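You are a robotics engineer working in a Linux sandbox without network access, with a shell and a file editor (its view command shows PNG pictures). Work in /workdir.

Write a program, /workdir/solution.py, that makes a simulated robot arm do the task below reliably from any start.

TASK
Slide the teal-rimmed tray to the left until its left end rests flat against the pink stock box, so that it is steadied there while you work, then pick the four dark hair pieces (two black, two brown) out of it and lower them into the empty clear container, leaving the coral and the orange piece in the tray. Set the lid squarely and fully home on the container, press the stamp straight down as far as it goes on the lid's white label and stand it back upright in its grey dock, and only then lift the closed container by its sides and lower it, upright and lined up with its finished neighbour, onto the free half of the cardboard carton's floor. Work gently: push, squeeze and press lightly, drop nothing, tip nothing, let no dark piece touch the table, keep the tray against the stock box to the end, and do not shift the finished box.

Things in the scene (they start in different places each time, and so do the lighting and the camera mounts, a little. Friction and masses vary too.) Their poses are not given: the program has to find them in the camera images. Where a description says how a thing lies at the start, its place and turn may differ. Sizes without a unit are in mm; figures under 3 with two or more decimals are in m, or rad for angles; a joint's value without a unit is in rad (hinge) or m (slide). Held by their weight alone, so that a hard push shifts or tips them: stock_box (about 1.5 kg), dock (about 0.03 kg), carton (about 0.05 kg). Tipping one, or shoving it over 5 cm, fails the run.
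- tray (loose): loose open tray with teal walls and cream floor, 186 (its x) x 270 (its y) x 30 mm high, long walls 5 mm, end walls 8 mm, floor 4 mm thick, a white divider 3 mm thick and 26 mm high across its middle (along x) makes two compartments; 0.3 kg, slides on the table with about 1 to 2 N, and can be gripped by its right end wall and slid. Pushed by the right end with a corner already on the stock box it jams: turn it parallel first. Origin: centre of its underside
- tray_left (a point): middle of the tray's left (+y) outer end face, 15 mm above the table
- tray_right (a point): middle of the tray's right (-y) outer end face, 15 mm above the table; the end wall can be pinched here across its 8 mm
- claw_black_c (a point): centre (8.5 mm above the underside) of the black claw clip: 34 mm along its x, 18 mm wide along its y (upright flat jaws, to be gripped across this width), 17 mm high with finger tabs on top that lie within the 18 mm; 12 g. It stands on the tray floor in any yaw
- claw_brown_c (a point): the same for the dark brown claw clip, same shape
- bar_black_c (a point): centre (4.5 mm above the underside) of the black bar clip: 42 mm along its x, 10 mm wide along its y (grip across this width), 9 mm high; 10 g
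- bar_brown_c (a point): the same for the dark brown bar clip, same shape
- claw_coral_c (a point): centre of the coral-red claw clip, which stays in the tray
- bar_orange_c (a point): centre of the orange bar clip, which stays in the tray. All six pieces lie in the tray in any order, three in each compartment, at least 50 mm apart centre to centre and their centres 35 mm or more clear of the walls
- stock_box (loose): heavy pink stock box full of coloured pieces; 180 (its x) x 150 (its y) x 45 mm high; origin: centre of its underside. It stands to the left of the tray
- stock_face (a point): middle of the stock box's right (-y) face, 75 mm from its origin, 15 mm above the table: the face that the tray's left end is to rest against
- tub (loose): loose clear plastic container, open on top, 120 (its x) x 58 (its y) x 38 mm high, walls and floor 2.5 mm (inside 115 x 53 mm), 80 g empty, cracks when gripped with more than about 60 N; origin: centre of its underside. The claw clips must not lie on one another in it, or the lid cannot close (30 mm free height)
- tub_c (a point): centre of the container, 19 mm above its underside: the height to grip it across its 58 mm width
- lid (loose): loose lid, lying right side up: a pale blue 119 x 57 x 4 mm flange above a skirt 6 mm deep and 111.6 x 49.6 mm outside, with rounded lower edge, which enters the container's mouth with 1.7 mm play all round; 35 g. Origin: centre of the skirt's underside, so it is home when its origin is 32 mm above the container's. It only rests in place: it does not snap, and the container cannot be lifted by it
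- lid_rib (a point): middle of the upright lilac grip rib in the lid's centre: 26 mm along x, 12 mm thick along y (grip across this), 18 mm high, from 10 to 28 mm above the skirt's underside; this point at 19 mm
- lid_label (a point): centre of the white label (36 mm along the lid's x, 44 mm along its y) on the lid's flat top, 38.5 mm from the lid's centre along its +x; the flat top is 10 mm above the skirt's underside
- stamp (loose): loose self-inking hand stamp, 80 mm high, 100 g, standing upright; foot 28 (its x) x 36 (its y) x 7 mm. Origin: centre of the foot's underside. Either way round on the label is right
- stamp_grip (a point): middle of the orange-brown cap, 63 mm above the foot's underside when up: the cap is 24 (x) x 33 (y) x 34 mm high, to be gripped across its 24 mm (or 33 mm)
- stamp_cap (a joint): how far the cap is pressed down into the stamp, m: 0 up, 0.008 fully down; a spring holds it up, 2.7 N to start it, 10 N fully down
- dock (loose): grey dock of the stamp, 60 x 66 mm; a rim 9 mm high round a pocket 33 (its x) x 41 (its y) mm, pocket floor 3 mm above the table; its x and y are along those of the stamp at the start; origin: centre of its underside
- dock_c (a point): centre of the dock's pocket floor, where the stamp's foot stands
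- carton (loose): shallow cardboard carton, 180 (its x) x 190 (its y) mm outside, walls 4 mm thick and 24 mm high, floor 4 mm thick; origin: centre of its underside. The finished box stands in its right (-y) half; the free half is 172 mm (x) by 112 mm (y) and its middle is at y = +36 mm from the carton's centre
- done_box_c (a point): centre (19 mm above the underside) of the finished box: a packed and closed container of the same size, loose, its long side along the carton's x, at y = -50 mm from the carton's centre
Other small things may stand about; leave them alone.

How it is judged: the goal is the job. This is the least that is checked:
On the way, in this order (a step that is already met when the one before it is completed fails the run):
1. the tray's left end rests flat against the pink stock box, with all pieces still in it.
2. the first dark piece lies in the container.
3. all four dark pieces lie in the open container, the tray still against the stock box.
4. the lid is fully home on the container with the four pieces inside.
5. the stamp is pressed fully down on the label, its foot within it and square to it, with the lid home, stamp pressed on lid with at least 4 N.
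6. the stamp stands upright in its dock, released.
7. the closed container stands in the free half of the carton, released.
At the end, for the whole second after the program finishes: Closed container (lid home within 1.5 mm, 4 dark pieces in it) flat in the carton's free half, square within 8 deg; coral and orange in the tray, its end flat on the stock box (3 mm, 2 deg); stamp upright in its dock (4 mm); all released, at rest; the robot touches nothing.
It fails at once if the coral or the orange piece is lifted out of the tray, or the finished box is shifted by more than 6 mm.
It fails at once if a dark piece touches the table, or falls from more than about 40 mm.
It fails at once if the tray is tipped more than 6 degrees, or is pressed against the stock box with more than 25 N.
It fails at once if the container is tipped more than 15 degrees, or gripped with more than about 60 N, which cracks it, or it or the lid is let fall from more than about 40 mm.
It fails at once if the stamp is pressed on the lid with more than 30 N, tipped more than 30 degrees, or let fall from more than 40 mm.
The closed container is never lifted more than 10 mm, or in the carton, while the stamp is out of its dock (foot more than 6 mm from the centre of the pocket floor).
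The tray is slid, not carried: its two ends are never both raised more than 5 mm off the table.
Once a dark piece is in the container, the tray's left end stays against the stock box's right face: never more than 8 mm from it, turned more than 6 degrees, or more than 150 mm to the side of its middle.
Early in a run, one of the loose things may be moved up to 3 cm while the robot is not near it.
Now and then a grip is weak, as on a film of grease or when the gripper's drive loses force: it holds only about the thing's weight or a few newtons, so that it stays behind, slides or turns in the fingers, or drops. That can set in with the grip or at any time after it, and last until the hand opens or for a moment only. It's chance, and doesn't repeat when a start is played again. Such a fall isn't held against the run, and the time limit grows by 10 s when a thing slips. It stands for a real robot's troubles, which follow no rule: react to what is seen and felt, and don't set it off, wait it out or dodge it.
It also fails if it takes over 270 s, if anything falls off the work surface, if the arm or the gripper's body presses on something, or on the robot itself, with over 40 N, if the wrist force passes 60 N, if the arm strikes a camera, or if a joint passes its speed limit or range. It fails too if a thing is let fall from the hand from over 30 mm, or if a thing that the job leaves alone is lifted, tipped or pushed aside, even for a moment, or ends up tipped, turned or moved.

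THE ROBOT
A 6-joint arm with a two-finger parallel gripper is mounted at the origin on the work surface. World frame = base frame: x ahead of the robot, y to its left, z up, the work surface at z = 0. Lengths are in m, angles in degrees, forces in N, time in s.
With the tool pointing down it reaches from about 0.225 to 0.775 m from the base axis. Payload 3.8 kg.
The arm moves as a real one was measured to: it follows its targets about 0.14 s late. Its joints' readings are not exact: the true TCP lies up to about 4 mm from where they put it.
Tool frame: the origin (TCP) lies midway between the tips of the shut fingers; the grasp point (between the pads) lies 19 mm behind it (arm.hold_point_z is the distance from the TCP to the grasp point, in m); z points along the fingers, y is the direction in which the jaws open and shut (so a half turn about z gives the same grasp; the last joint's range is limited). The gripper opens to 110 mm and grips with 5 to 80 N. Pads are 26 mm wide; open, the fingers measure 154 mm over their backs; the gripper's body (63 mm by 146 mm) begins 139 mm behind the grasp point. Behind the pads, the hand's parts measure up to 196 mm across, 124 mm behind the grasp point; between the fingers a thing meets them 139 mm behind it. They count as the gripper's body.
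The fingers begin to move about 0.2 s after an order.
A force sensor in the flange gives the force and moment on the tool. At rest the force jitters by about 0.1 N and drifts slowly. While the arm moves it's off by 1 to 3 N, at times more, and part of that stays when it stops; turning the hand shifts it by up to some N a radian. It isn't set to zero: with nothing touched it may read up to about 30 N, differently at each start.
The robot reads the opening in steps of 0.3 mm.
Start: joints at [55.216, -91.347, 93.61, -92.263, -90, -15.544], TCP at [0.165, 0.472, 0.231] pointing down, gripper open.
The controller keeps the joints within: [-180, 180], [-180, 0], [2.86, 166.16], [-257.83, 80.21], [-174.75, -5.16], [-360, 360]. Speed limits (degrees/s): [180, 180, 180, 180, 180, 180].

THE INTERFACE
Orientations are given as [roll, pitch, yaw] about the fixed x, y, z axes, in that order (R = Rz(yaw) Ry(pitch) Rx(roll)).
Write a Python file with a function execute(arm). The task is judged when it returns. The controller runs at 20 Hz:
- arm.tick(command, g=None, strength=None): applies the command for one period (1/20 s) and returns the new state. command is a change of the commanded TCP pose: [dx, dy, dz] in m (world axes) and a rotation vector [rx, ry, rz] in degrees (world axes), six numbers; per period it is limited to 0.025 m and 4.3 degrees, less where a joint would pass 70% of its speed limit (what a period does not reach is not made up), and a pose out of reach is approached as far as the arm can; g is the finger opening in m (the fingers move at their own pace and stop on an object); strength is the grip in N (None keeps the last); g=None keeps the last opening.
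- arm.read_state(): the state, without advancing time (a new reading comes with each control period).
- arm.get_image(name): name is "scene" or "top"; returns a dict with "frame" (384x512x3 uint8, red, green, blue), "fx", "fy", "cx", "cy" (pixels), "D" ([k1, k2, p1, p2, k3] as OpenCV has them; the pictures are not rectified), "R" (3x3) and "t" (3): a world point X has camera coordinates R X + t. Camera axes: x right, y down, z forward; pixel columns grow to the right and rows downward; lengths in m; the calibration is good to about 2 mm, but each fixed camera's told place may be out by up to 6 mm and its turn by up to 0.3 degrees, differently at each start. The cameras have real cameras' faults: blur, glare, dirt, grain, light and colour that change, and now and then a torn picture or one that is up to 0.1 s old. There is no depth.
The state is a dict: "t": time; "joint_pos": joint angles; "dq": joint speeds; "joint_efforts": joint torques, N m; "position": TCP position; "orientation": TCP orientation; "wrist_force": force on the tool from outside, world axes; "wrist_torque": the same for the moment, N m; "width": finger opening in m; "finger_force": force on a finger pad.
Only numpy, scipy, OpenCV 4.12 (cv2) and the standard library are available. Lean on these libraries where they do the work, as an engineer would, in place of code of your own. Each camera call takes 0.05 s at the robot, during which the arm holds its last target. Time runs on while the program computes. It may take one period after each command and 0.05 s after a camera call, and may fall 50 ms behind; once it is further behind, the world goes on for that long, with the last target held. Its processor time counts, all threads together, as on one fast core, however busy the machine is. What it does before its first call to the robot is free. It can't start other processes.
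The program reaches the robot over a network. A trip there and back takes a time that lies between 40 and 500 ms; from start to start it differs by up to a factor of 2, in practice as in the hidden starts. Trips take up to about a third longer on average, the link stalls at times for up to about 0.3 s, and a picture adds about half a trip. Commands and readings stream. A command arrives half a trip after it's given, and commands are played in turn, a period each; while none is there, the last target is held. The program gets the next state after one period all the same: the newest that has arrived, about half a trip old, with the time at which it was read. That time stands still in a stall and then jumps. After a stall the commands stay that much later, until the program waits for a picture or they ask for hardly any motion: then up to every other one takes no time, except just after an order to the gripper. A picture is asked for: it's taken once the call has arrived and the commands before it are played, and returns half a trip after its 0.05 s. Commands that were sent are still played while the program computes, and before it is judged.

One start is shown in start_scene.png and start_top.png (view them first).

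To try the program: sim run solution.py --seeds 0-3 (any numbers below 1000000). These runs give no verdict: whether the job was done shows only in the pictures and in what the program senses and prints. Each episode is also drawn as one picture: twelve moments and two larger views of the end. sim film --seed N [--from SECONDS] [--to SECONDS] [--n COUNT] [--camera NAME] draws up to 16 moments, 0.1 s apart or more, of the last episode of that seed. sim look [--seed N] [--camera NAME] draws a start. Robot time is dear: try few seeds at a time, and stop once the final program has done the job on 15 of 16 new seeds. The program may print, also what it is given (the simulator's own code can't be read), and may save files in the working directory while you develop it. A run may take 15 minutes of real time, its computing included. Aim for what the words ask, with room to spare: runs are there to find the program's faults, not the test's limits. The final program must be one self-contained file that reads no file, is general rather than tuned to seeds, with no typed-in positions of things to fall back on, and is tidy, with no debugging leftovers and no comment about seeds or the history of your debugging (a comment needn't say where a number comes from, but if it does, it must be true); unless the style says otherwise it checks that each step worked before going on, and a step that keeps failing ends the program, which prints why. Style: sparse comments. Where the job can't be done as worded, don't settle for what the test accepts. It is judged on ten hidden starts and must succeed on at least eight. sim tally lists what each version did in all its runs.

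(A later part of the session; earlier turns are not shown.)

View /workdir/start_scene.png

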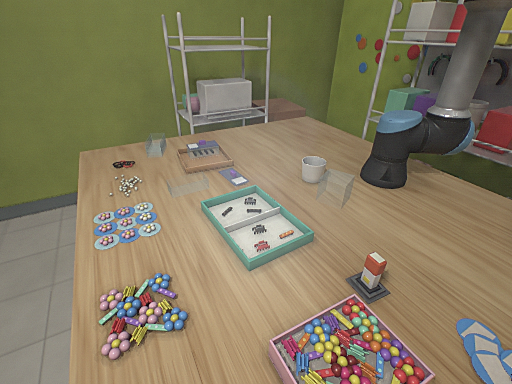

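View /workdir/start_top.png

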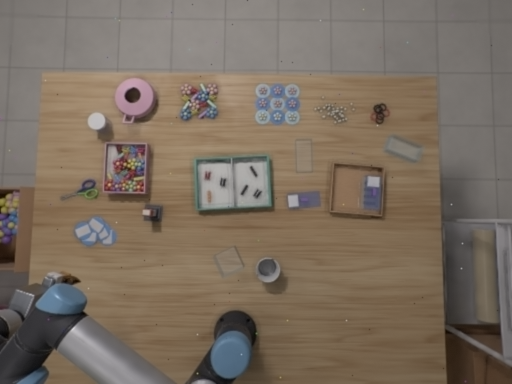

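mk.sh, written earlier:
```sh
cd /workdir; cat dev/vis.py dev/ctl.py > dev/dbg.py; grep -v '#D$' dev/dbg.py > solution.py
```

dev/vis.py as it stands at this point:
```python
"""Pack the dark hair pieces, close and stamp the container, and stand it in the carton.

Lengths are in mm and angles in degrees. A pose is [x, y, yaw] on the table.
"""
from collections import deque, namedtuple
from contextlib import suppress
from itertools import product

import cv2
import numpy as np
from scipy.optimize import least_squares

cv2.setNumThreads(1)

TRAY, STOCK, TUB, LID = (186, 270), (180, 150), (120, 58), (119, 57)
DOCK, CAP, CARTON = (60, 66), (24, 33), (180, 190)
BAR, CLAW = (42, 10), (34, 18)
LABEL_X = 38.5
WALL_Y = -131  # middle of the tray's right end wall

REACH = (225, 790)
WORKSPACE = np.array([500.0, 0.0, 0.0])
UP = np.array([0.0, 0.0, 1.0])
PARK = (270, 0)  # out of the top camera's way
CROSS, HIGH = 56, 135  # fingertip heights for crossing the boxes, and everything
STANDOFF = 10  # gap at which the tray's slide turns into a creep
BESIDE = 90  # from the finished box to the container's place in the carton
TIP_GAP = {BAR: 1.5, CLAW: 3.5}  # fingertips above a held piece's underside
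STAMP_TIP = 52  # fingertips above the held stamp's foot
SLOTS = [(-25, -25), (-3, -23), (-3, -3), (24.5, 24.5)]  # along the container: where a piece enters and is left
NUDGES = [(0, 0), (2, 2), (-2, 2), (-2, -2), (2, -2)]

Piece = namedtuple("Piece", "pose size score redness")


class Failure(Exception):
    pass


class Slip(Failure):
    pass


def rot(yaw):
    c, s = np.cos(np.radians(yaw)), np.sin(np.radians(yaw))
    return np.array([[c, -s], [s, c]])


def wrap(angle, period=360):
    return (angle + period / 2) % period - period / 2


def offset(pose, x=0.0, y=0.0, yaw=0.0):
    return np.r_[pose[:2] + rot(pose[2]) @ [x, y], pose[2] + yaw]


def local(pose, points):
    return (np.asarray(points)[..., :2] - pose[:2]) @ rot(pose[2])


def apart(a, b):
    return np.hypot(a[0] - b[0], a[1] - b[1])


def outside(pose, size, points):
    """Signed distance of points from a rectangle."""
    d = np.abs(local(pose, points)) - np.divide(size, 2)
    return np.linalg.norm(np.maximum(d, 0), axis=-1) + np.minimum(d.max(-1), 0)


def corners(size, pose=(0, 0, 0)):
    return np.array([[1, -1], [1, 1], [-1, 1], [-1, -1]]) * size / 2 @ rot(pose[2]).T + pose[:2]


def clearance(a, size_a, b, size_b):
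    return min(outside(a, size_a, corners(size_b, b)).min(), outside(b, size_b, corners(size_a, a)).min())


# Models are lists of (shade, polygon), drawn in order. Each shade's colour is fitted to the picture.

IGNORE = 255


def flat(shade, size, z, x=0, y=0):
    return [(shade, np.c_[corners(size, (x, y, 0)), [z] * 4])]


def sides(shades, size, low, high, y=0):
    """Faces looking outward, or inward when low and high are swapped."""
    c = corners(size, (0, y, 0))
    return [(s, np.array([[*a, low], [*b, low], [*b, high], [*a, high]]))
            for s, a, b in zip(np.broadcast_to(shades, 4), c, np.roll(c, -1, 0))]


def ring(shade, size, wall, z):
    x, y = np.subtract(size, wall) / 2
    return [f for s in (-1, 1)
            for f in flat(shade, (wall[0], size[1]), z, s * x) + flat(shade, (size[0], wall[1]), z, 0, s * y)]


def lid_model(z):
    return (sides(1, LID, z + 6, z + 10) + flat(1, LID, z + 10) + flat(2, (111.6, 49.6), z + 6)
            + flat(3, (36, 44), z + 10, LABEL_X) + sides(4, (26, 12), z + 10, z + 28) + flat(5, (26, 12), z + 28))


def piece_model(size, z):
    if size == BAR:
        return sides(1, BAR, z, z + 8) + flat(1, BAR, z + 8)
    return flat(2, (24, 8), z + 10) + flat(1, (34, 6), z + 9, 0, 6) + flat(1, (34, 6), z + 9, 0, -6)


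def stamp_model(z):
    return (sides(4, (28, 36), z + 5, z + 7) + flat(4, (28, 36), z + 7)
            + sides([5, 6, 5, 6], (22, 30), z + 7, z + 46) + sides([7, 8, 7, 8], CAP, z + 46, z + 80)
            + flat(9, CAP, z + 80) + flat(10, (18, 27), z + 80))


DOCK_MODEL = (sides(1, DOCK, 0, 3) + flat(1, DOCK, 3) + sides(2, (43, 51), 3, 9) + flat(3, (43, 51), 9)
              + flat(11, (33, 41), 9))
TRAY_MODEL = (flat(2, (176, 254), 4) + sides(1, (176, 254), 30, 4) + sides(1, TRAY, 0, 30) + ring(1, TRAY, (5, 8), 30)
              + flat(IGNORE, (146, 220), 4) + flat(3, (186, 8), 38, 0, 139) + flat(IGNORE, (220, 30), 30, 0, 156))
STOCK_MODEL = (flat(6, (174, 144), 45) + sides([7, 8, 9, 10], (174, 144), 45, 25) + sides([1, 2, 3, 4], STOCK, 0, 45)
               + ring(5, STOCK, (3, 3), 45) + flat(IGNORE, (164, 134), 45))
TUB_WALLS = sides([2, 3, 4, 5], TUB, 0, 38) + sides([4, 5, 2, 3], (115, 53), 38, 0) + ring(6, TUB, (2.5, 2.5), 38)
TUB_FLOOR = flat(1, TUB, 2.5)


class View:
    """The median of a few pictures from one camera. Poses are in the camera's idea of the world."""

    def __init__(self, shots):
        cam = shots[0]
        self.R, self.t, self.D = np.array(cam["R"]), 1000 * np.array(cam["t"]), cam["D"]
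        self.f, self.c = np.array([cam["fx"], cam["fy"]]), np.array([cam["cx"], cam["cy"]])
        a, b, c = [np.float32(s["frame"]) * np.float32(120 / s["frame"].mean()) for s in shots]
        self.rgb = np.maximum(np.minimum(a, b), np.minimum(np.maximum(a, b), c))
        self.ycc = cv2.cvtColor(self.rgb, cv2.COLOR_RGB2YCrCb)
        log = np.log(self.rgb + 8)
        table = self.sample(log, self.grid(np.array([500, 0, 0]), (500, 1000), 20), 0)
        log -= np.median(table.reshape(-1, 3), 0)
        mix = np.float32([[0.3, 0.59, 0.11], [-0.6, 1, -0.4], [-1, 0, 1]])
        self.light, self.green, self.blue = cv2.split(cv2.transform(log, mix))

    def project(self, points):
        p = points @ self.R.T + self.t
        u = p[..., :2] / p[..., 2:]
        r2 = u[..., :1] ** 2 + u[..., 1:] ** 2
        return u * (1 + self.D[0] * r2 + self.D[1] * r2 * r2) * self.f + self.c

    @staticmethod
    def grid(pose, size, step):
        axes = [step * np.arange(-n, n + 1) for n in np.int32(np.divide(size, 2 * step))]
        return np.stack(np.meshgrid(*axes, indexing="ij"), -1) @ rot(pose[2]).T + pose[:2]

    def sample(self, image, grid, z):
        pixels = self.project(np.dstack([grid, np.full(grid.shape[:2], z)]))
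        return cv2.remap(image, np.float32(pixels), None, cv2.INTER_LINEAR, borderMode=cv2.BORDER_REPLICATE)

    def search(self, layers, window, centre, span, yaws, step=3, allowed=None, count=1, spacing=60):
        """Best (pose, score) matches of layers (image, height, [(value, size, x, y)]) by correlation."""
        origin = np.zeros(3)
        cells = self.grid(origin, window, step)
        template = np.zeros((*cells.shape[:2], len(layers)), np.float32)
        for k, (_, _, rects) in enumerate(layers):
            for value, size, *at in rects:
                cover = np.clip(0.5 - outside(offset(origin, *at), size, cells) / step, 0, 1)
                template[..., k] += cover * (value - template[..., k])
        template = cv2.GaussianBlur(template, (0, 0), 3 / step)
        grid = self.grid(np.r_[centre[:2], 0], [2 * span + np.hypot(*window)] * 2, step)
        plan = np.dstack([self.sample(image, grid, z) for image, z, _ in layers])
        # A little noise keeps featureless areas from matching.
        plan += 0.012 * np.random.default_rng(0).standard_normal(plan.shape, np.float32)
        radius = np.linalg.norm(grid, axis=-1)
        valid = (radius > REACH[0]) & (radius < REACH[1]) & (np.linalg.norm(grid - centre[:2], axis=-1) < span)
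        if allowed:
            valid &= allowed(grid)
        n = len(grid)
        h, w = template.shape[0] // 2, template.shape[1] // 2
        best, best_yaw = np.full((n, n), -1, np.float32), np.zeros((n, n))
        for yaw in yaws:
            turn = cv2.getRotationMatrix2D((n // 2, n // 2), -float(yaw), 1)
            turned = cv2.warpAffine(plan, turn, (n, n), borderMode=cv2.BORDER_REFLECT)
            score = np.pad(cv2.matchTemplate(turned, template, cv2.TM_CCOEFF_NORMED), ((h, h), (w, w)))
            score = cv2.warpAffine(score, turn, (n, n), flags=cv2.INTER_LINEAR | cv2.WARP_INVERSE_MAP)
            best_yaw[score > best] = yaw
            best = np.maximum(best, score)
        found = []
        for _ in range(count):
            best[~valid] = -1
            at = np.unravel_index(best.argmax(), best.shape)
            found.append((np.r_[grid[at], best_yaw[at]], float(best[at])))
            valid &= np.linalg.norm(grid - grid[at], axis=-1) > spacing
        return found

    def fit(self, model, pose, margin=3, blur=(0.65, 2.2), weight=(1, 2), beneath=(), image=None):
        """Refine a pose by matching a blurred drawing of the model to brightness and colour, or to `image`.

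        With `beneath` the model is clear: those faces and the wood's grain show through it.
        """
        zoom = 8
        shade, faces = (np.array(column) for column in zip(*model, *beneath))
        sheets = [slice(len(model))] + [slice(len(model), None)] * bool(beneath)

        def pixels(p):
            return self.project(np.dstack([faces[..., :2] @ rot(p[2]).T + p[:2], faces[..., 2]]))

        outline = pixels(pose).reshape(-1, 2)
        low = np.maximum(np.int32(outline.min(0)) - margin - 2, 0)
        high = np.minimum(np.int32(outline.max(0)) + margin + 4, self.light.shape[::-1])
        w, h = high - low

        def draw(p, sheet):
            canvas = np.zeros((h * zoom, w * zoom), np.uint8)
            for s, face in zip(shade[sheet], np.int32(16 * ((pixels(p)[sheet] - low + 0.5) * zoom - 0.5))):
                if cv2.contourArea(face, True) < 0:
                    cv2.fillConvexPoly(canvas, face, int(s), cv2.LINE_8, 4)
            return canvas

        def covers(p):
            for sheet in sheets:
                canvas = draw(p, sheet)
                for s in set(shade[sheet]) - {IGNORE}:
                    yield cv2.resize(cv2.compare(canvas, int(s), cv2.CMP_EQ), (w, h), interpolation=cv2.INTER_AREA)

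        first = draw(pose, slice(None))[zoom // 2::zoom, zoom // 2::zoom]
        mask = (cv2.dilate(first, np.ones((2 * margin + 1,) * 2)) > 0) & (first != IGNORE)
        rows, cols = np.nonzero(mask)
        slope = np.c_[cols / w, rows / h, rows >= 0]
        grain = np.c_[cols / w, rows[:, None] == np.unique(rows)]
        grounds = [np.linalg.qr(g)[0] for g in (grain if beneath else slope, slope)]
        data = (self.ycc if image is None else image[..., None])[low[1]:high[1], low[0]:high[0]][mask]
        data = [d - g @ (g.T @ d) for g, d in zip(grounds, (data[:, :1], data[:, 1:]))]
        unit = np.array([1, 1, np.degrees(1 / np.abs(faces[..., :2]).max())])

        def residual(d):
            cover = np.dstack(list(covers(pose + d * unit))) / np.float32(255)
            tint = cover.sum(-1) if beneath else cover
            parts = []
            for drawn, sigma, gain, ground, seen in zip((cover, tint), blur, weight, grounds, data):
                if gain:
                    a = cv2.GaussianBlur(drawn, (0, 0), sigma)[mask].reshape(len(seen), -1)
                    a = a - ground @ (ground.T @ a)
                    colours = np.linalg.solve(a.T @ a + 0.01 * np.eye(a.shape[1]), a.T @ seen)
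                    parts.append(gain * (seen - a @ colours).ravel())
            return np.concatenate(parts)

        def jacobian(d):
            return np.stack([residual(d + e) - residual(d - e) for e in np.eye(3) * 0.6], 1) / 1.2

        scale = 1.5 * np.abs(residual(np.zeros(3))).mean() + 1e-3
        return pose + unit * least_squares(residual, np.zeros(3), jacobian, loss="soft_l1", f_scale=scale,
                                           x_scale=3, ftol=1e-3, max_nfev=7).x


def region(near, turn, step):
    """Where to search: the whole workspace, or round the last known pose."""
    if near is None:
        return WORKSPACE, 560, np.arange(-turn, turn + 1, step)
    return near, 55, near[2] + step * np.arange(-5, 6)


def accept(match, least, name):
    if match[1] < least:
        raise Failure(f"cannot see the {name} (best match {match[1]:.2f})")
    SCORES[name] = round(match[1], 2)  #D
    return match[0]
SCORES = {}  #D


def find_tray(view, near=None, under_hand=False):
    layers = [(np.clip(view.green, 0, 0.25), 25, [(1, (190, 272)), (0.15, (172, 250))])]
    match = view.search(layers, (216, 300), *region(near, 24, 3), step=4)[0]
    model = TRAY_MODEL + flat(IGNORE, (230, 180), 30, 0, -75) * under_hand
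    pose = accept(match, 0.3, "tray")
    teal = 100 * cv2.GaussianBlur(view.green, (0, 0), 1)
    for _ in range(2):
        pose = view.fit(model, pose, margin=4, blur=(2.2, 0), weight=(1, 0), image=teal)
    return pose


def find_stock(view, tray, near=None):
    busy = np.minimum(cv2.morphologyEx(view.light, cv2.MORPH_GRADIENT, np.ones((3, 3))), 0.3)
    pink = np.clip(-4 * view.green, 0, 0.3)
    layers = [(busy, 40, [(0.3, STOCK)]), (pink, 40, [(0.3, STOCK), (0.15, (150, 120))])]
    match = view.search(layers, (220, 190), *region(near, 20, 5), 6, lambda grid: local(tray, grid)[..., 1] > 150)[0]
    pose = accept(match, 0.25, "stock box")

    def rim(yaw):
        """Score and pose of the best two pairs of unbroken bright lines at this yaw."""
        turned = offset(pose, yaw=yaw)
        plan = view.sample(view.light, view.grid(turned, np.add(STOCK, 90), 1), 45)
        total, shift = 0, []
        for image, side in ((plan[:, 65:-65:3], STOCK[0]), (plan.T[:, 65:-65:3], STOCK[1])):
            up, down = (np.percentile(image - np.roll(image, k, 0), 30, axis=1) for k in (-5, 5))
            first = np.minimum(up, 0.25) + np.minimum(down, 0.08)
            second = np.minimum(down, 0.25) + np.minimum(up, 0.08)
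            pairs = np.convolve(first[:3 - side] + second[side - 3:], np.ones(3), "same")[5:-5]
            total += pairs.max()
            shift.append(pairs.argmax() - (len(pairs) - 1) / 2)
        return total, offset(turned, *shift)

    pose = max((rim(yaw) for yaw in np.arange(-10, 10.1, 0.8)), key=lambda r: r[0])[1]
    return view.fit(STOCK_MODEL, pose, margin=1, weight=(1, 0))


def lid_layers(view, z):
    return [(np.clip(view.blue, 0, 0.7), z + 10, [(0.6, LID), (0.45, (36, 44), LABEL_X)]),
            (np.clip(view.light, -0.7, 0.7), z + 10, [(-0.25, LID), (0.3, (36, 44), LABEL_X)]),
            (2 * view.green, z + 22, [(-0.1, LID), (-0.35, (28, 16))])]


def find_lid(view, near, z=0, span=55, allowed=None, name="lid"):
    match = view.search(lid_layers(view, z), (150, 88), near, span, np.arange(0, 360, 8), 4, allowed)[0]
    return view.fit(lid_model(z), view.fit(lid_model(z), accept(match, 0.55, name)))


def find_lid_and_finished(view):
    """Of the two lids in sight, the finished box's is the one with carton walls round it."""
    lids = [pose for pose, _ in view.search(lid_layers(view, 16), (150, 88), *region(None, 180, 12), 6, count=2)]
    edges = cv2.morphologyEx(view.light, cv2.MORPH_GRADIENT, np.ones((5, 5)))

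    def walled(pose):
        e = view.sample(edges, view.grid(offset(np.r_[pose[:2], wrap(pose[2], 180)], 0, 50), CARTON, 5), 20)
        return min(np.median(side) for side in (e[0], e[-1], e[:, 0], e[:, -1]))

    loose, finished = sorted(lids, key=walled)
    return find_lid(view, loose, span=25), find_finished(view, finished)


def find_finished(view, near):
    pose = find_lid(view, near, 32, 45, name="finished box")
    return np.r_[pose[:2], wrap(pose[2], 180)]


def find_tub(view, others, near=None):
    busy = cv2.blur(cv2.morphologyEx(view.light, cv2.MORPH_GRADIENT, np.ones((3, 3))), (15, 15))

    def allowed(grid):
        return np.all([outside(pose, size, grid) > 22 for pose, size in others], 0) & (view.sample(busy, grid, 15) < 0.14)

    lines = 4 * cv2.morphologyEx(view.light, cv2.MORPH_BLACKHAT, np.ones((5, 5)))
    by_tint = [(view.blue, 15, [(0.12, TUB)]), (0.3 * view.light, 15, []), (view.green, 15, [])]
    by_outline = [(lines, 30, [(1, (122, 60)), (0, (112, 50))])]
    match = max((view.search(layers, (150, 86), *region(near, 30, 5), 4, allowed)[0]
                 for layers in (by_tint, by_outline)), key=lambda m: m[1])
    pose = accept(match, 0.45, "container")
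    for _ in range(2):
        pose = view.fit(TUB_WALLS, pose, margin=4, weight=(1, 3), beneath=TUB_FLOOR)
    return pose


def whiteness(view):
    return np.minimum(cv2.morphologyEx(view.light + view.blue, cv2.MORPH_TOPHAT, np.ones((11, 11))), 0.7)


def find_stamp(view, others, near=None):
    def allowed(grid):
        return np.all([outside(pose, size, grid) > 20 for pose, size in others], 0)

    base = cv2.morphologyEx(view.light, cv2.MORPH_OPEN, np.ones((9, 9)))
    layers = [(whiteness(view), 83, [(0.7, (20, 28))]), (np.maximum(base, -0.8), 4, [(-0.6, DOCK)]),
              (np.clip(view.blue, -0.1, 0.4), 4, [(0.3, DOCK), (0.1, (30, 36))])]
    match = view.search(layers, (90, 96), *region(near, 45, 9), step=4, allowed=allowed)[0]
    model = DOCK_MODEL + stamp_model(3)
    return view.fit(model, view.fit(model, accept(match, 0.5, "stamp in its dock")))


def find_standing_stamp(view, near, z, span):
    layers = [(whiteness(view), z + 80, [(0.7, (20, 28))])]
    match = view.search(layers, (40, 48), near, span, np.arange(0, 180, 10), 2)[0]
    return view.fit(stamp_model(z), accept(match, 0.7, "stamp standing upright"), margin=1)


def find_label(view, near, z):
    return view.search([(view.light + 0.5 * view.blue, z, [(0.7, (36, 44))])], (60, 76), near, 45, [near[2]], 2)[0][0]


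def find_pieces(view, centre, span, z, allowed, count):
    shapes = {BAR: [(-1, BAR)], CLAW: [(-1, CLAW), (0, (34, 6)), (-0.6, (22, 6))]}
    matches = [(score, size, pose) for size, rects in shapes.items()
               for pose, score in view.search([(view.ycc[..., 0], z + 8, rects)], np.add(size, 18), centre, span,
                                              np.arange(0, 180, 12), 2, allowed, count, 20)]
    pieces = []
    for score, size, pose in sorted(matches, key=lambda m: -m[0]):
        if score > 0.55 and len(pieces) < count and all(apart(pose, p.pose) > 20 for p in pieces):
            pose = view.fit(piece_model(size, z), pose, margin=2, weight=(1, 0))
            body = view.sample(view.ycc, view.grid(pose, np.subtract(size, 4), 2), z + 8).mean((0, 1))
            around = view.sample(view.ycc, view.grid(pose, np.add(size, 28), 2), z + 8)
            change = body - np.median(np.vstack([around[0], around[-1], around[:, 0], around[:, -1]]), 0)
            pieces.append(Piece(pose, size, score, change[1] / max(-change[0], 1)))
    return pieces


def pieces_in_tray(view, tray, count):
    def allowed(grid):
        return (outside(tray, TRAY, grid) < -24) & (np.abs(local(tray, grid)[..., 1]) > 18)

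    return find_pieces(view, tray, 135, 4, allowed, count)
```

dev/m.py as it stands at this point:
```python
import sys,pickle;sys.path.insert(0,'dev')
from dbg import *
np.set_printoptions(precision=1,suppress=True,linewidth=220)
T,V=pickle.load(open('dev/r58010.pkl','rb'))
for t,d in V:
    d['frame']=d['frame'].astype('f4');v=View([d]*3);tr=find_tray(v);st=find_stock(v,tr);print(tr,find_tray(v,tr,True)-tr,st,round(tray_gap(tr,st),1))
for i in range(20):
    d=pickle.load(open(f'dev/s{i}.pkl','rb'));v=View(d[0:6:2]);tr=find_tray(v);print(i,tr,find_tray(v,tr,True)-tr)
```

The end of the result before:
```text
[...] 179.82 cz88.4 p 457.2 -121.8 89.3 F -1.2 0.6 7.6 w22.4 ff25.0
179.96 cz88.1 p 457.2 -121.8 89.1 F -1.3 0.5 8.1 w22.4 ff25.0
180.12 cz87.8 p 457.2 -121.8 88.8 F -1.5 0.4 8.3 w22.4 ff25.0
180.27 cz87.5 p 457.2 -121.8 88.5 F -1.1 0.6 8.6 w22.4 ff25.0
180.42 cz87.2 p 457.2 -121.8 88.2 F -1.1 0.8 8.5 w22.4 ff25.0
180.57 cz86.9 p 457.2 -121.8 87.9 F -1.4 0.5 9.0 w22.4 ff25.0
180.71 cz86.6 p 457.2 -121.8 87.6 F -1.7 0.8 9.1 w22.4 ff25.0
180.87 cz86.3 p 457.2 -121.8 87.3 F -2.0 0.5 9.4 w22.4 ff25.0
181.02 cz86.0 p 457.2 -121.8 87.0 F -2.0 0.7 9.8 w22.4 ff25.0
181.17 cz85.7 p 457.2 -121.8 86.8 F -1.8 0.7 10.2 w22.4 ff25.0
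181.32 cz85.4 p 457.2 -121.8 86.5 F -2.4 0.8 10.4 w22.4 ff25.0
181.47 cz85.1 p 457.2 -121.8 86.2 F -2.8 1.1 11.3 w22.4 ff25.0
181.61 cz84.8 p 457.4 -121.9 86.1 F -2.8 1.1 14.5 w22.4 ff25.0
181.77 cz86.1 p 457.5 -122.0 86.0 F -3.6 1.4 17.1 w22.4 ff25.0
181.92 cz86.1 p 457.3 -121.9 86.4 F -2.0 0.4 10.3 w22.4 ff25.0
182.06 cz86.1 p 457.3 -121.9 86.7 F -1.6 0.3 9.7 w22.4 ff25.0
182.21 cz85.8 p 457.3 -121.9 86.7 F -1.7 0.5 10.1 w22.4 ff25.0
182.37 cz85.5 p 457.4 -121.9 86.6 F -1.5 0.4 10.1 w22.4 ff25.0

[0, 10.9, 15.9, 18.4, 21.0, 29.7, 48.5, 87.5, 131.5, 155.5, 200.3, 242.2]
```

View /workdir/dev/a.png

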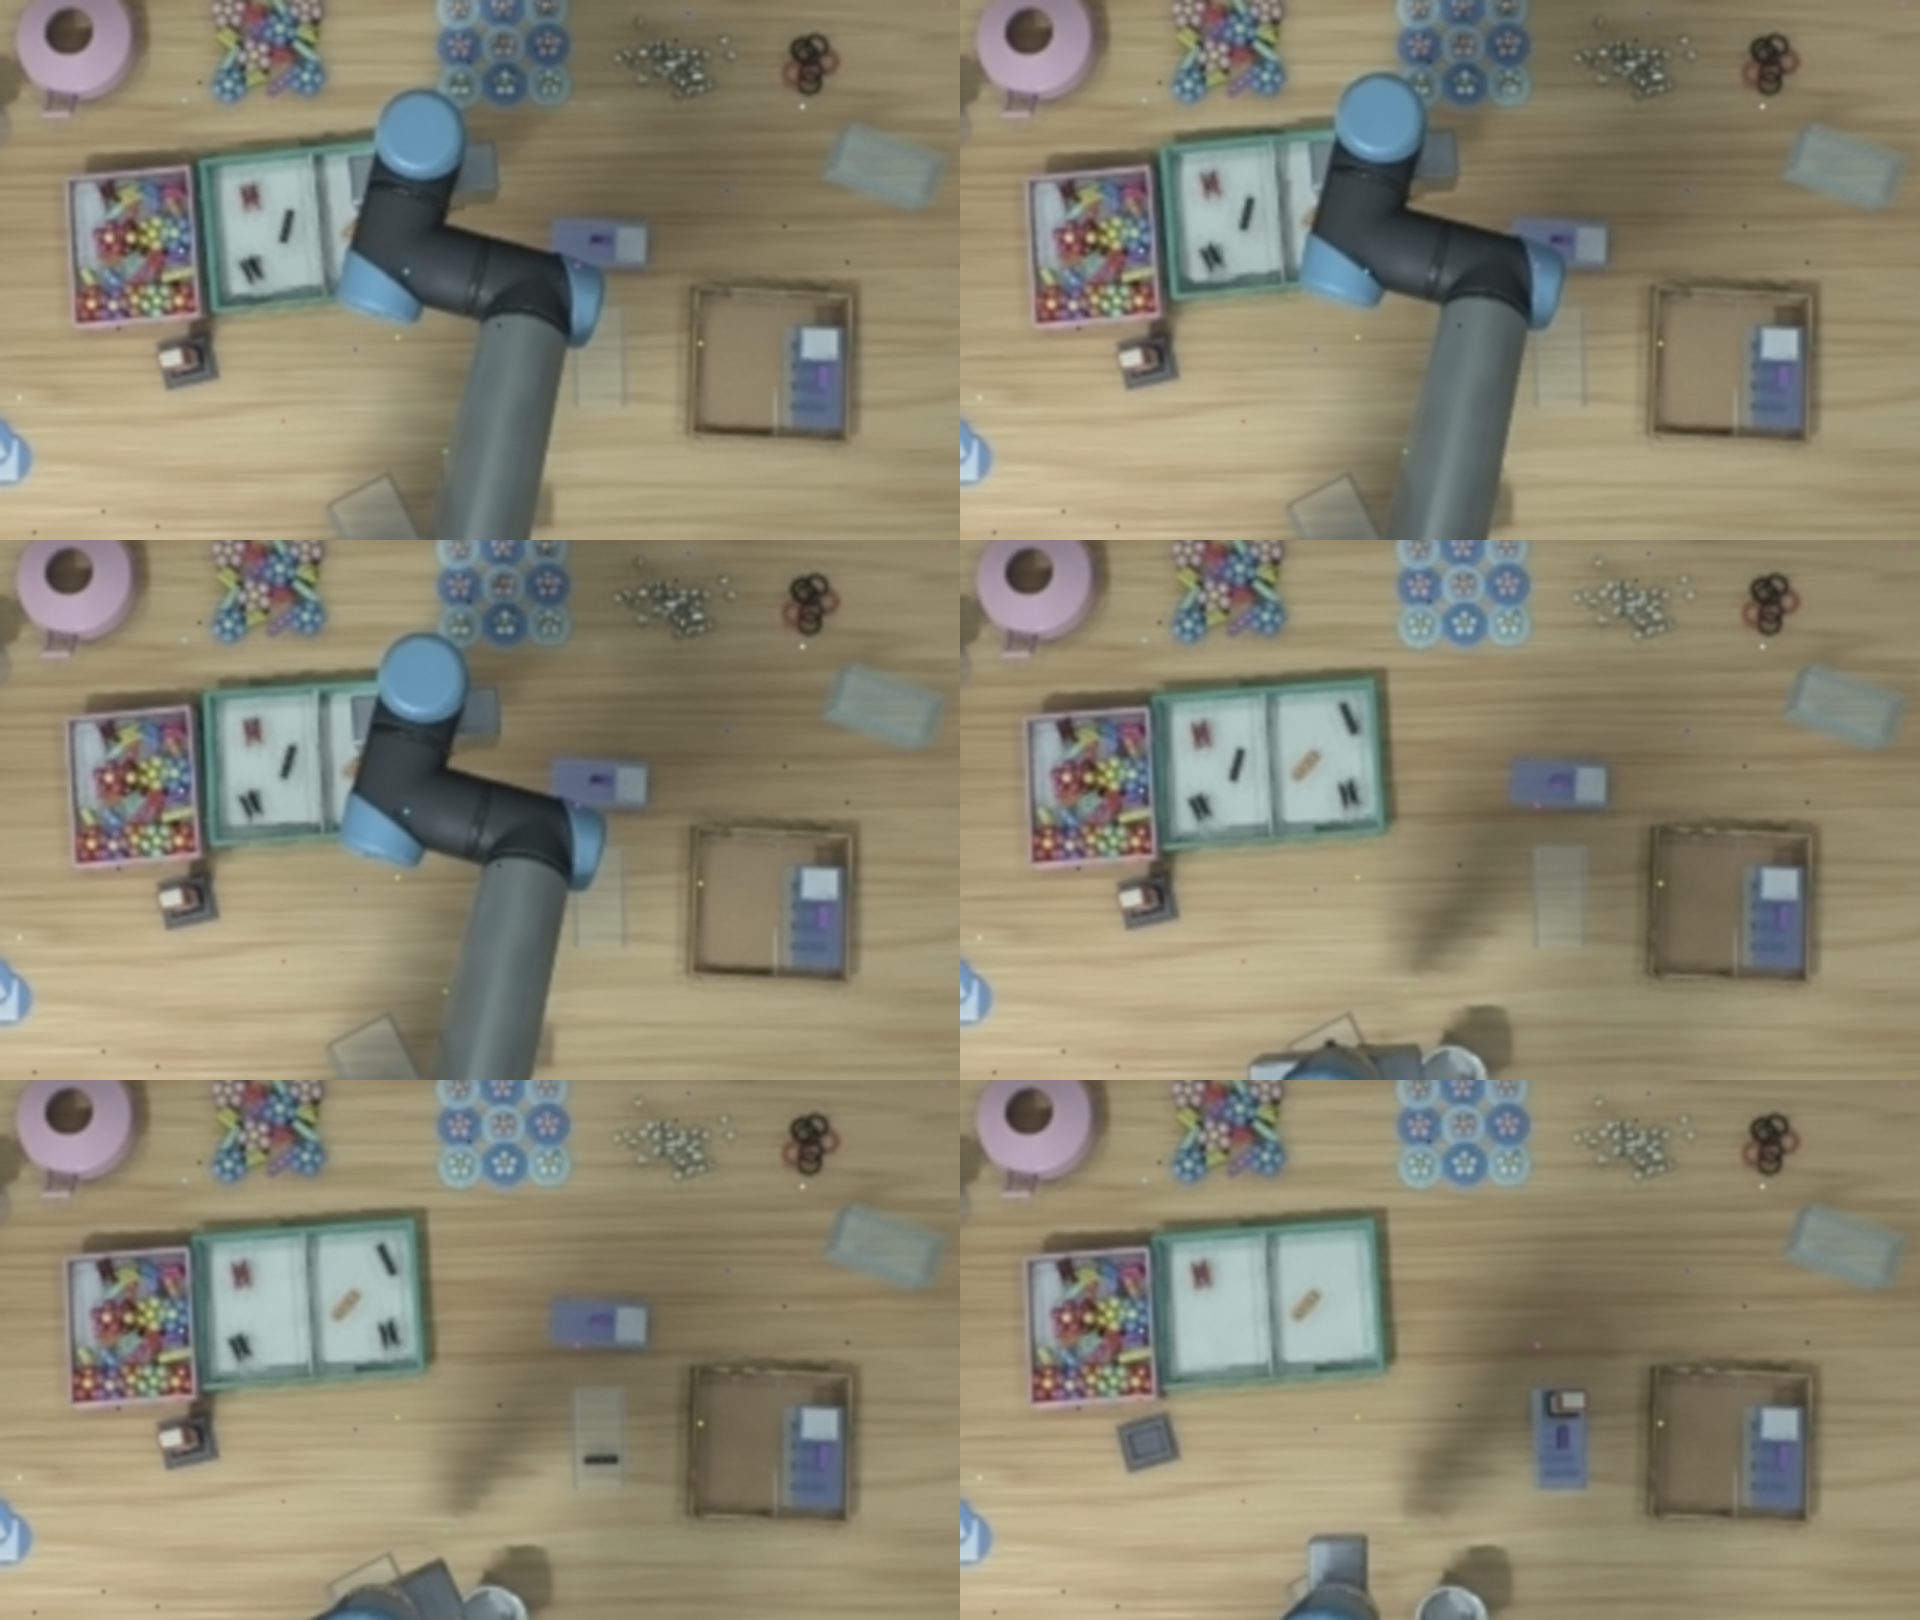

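```bash
cd /workdir; cat > dev/ed.py <<'E'
class F:
    def __init__(s,p): s.p=p;s.s=open(p).read()
    def rep(s,a,b):
        assert a in s.s,a
        s.s=s.s.replace(a,b);open(s.p,'w').write(s.s)
    def between(s,a,b,new):
        i=s.s.index(a);j=s.s.index(b,i);s.s=s.s[:i]+new+s.s[j:];open(s.p,'w').write(s.s)
v=F('/workdir/dev/vis.py');c=F('/workdir/dev/ctl.py')
E
cd dev; python3 - <<'E'
from ed import *
v.rep("    def fit(self,",'''    def align(self, pose, z, edges, turn=3):
        """Refine the yaw so that the straight edges [(x, y, direction, length)] look sharpest."""
        def sharpness(yaw):
            strips = (self.sample(self.ycc[..., 0].copy(), self.grid(offset(pose, x, y, direction + yaw), (length, 26), 1), z)
                      for x, y, direction, length in edges)
            return sum(np.hanning(27) @ gaussian_filter1d(strip.sum(0), 1.5, order=1) ** 2 for strip in strips)

        return offset(pose, yaw=minimize_scalar(lambda yaw: -sharpness(yaw), bounds=(-turn, turn),
                                                options={"xatol": 0.03}).x)

    def fit(self,''')
v.rep("from scipy.optimize import least_squares","from scipy.ndimage import gaussian_filter1d\nfrom scipy.optimize import least_squares, minimize_scalar")
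v.rep("image=teal)\n    return pose","""image=teal)
    edges = [(0, 122, 0, 160)] + [(x, 80, 90, 80) for x in (-86, 86)]
    if not under_hand:
        edges = [(0, y, 0, 160) for y in (122, 0, -128)] + [(x, 0, 90, 230) for x in (-86, 86)]
    return view.align(pose, 28, edges)""")
v.rep("    return view.fit(STOCK_MODEL, pose, margin=1, weight=(1, 0))","""    pose = view.fit(STOCK_MODEL, pose, margin=1, weight=(1, 0))
    return view.align(pose, 45, [(0, 78, 0, 164), (0, -72, 0, 164), (92, 0, 90, 134), (-92, 0, 90, 134)])""")
v.rep("beneath=TUB_FLOOR)\n    return pose","beneath=TUB_FLOOR)\n    return view.align(pose, 38, [(0, 28, 0, 106), (0, -28, 0, 106)], 5)")
E
cd ..; sh dev/mk.sh; cat > dev/m.py <<'E'
import sys,pickle;sys.path.insert(0,'dev')
from dbg import *
np.set_printoptions(precision=1,suppress=True,linewidth=220)
al=View.align;D=[]
def A(s,p,*a):
    r=al(s,p,*a);D.append(round(float(r[2]-p[2]),1));return r
View.align=A
for n,tb in(('58010',[412,-120,0]),('36934',[434,-240,0])):
  T,V=pickle.load(open(f'dev/r{n}.pkl','rb'))
  for t,d in V:
    d['frame']=d['frame'].astype('f4');v=View([d]*3);tr=find_tray(v);st=find_stock(v,tr);print(round(t),tr,find_tray(v,tr,True),st,round(tray_gap(tr,st),1),find_tub(v,[(tr,TRAY)],np.array(tb,float)) if 22<t<80 else '')
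for i in range(20):
    D.clear();d=pickle.load(open(f'dev/s{i}.pkl','rb'));v=View(d[0:6:2]);tr=find_tray(v);st=find_stock(v,tr)
    s=View(d[1:6:2]);q=al(s,st,45,[(0,-74,0,150)])[2]-st[2]-(al(s,tr,30,[(0,131,0,160),(0,-131,0,160),(90,0,90,230),(-90,0,90,230)])[2]-tr[2])
    print(i,D[:2],round(find_tray(v,tr,True)[2]-tr[2],1),'scene rel',round(q,1),*[np.abs(local(tr,p.pose)).round() for p in pieces_in_tray(v,tr,6)])
E
OMP_NUM_THREADS=1 python3 dev/m.py
```

```text
0 [640.8  76.9   2.2] [640.7  77.1   2. ] [494.3 339.8  -4.7] 41.1 
11 [641.3  71.4   2.6] [640.5  74.9   2. ] [504.1 352.9  -4.7] 60.5 
17 [485.3 141.5  -5.9] [489.6 143.1  -5.4] [504.3 353.5  -4.7] 2.9 
23 [485.5 143.3  -4.8] [488.  144.3  -6. ] [504.2 353.4  -4.8] 0.9 [ 411.9 -120.3   -3. ]
43 [485.4 143.2  -4.9] [487.9 144.2  -5.8] [504.2 353.6  -4.9] 1.2 [ 415.9 -121.5    0.3]
60 [485.3 143.4  -4.9] [487.3 144.2  -6.9] [504.3 353.6  -4.8] 1.0 [ 419.3 -122.7    4.7]
77 [485.3 143.1  -4.9] [487.8 144.3  -5.8] [504.3 353.6  -4.8] 1.3 [ 422.2 -124.     8. ]
137 [485.4 143.1  -4.9] [488.1 144.   -6.4] [504.2 353.4  -4.8] 1.1 
162 [485.4 143.2  -4.8] [487.8 144.1  -6. ] [504.2 353.4  -4.8] 1.0 
206 [485.4 143.3  -4.9] [487.7 144.4  -5.9] [504.3 353.4  -4.8] 1.0 
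232 [485.4 143.5  -4.9] [488.1 144.2  -6.3] [504.3 353.6  -4.8] 1.0 
254 [485.4 143.4  -4.8] [487.8 144.1  -6.3] [504.3 353.6  -4.8] 1.1 
0 [486.8  47.4  -0.5] [487.4  48.1  -0.5] [583.5 331.1   4.4] 66.0 
11 [488.2  55.6  -0.7] [488.5  57.9  -2.1] [573.9 313.2   4. ] 41.5 
16 [602.8  94.1   4.7] [602.5  95.8   4.9] [573.8 312.8   4. ] 10.3 
18 [617.5  93.8   4. ] [618.6  95.8   4.1] [573.9 312.7   3.9] 11.5 
21 [606.7  92.8   1.8] [607.7  94.    2.5] [573.9 312.8   3.9] 11.8 
30 [603.5 106.1   3.2] [603.5 108.7   0.5] [574.1 316.5   3.1] 1.7 [ 435.1 -239.7    1.8]
48 [603.5 106.1   3.2] [603.5 109.    0.5] [573.9 316.4   3. ] 1.6 [ 433.1 -238.2    0.5]
88 [603.5 106.1   3.2] [603.6 108.7   0.5] [574.  316.4   3. ] 1.6 
131 [603.6 105.9   3.1] [603.6 108.7   0.5] [574.1 316.5   3. ] 1.9 
156 [603.6 106.    3.1] [603.7 108.8   0.5] [573.9 316.4   3. ] 1.7 
200 [603.6 105.9   3.2] [603.8 108.8   0.5] [574.1 316.4   3. ] 1.8 
242 [603.6 106.    3.1] [603.7 108.8   0.4] [574.2 316.4   3.1] 1.7 
0 [-0.5, 0.1] -0.1 scene rel -0.3 [45. 76.] [44. 31.] [ 3. 38.] [33. 81.] [39. 89.] [44. 44.]
1 [0.7, 0.2] -0.1 scene rel 0.0 [ 3. 44.] [45. 89.] [46. 91.] [44. 85.] [49. 96.] [ 3. 41.]
2 [0.0, -0.0] 1.5 scene rel -0.2 [44. 81.] [ 2. 49.] [46. 87.] [41. 83.] [44. 95.] [ 2. 44.]
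3 [0.2, -0.1] -0.0 scene rel 0.1 [41. 86.] [24. 39.] [45. 69.] [ 2. 37.] [50. 56.] [13. 87.]
4 [0.1, 0.1] 0.4 scene rel -0.5 [ 5. 48.] [46. 66.] [47. 76.] [46. 89.] [45. 92.] [ 1. 40.]
5 [-0.1, -0.0] 0.3 scene rel 0.1 [50. 78.] [ 4. 41.] [42. 91.] [47. 82.] [ 2. 39.] [41. 85.]
6 [0.1, -0.1] -0.5 scene rel -0.0 [41. 79.] [ 39. 103.] [42. 89.] [29. 35.] [ 2. 40.] [38. 84.]
7 [-0.6, 0.2] 0.6 scene rel -0.2 [ 5. 38.] [39. 84.] [46. 87.] [ 3. 40.] [45. 90.] [44. 87.]
8 [0.5, 0.1] -0.9 scene rel 0.9 [43. 89.] [45. 87.] [ 4. 47.] [46. 86.] [ 4. 43.] [43. 91.]
9 [-0.2, 0.2] -1.2 scene rel -0.4 [41. 83.] [11. 47.] [53. 64.] [56. 82.] [34. 92.] [ 0. 40.]
10 [-0.3, 0.1] 0.2 scene rel -0.8 [ 3. 38.] [41. 84.] [44. 83.] [ 1. 40.] [46. 86.] [43. 87.]
11 [0.2, 0.1] -0.2 scene rel 0.5 [44. 85.] [ 0. 41.] [47. 89.] [40. 83.] [39. 84.] [ 2. 42.]
12 [0.0, -0.1] 0.3 scene rel -0.3 [37. 75.] [45. 85.] [47. 51.] [ 5. 46.] [43. 80.] [ 4. 33.]
13 [0.3, 0.0] 0.3 scene rel -0.4 [45. 75.] [33. 44.] [ 1. 46.] [39. 89.] [35. 89.] [41. 82.]
14 [-0.5, -0.2] 0.9 scene rel -0.0 [35. 73.] [45. 84.] [ 1. 41.] [39. 88.] [23. 25.] [ 21. 100.]
15 [-0.0, -0.1] -0.1 scene rel 0.6 [32. 88.] [37. 82.] [43. 85.] [15. 44.] [55. 77.] [ 3. 40.]
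16 [-0.0, 0.0] 0.4 scene rel -0.0 [ 3. 42.] [50. 70.] [45. 79.] [ 0. 44.] [43. 84.] [50. 50.]
17 [-0.1, 0.1] -0.3 scene rel -0.0 [40. 85.] [42. 89.] [ 0. 37.] [ 2. 45.] [39. 91.] [45. 82.]
18 [-0.0, 0.0] 0.1 scene rel -0.1 [ 1. 39.] [43. 89.] [39. 85.] [43. 87.] [ 3. 36.] [46. 92.]
19 [-0.1, -0.1] 0.4 scene rel -0.2 [ 1. 39.] [44. 81.] [41. 90.] [38. 88.] [ 1. 42.] [46. 89.]
```

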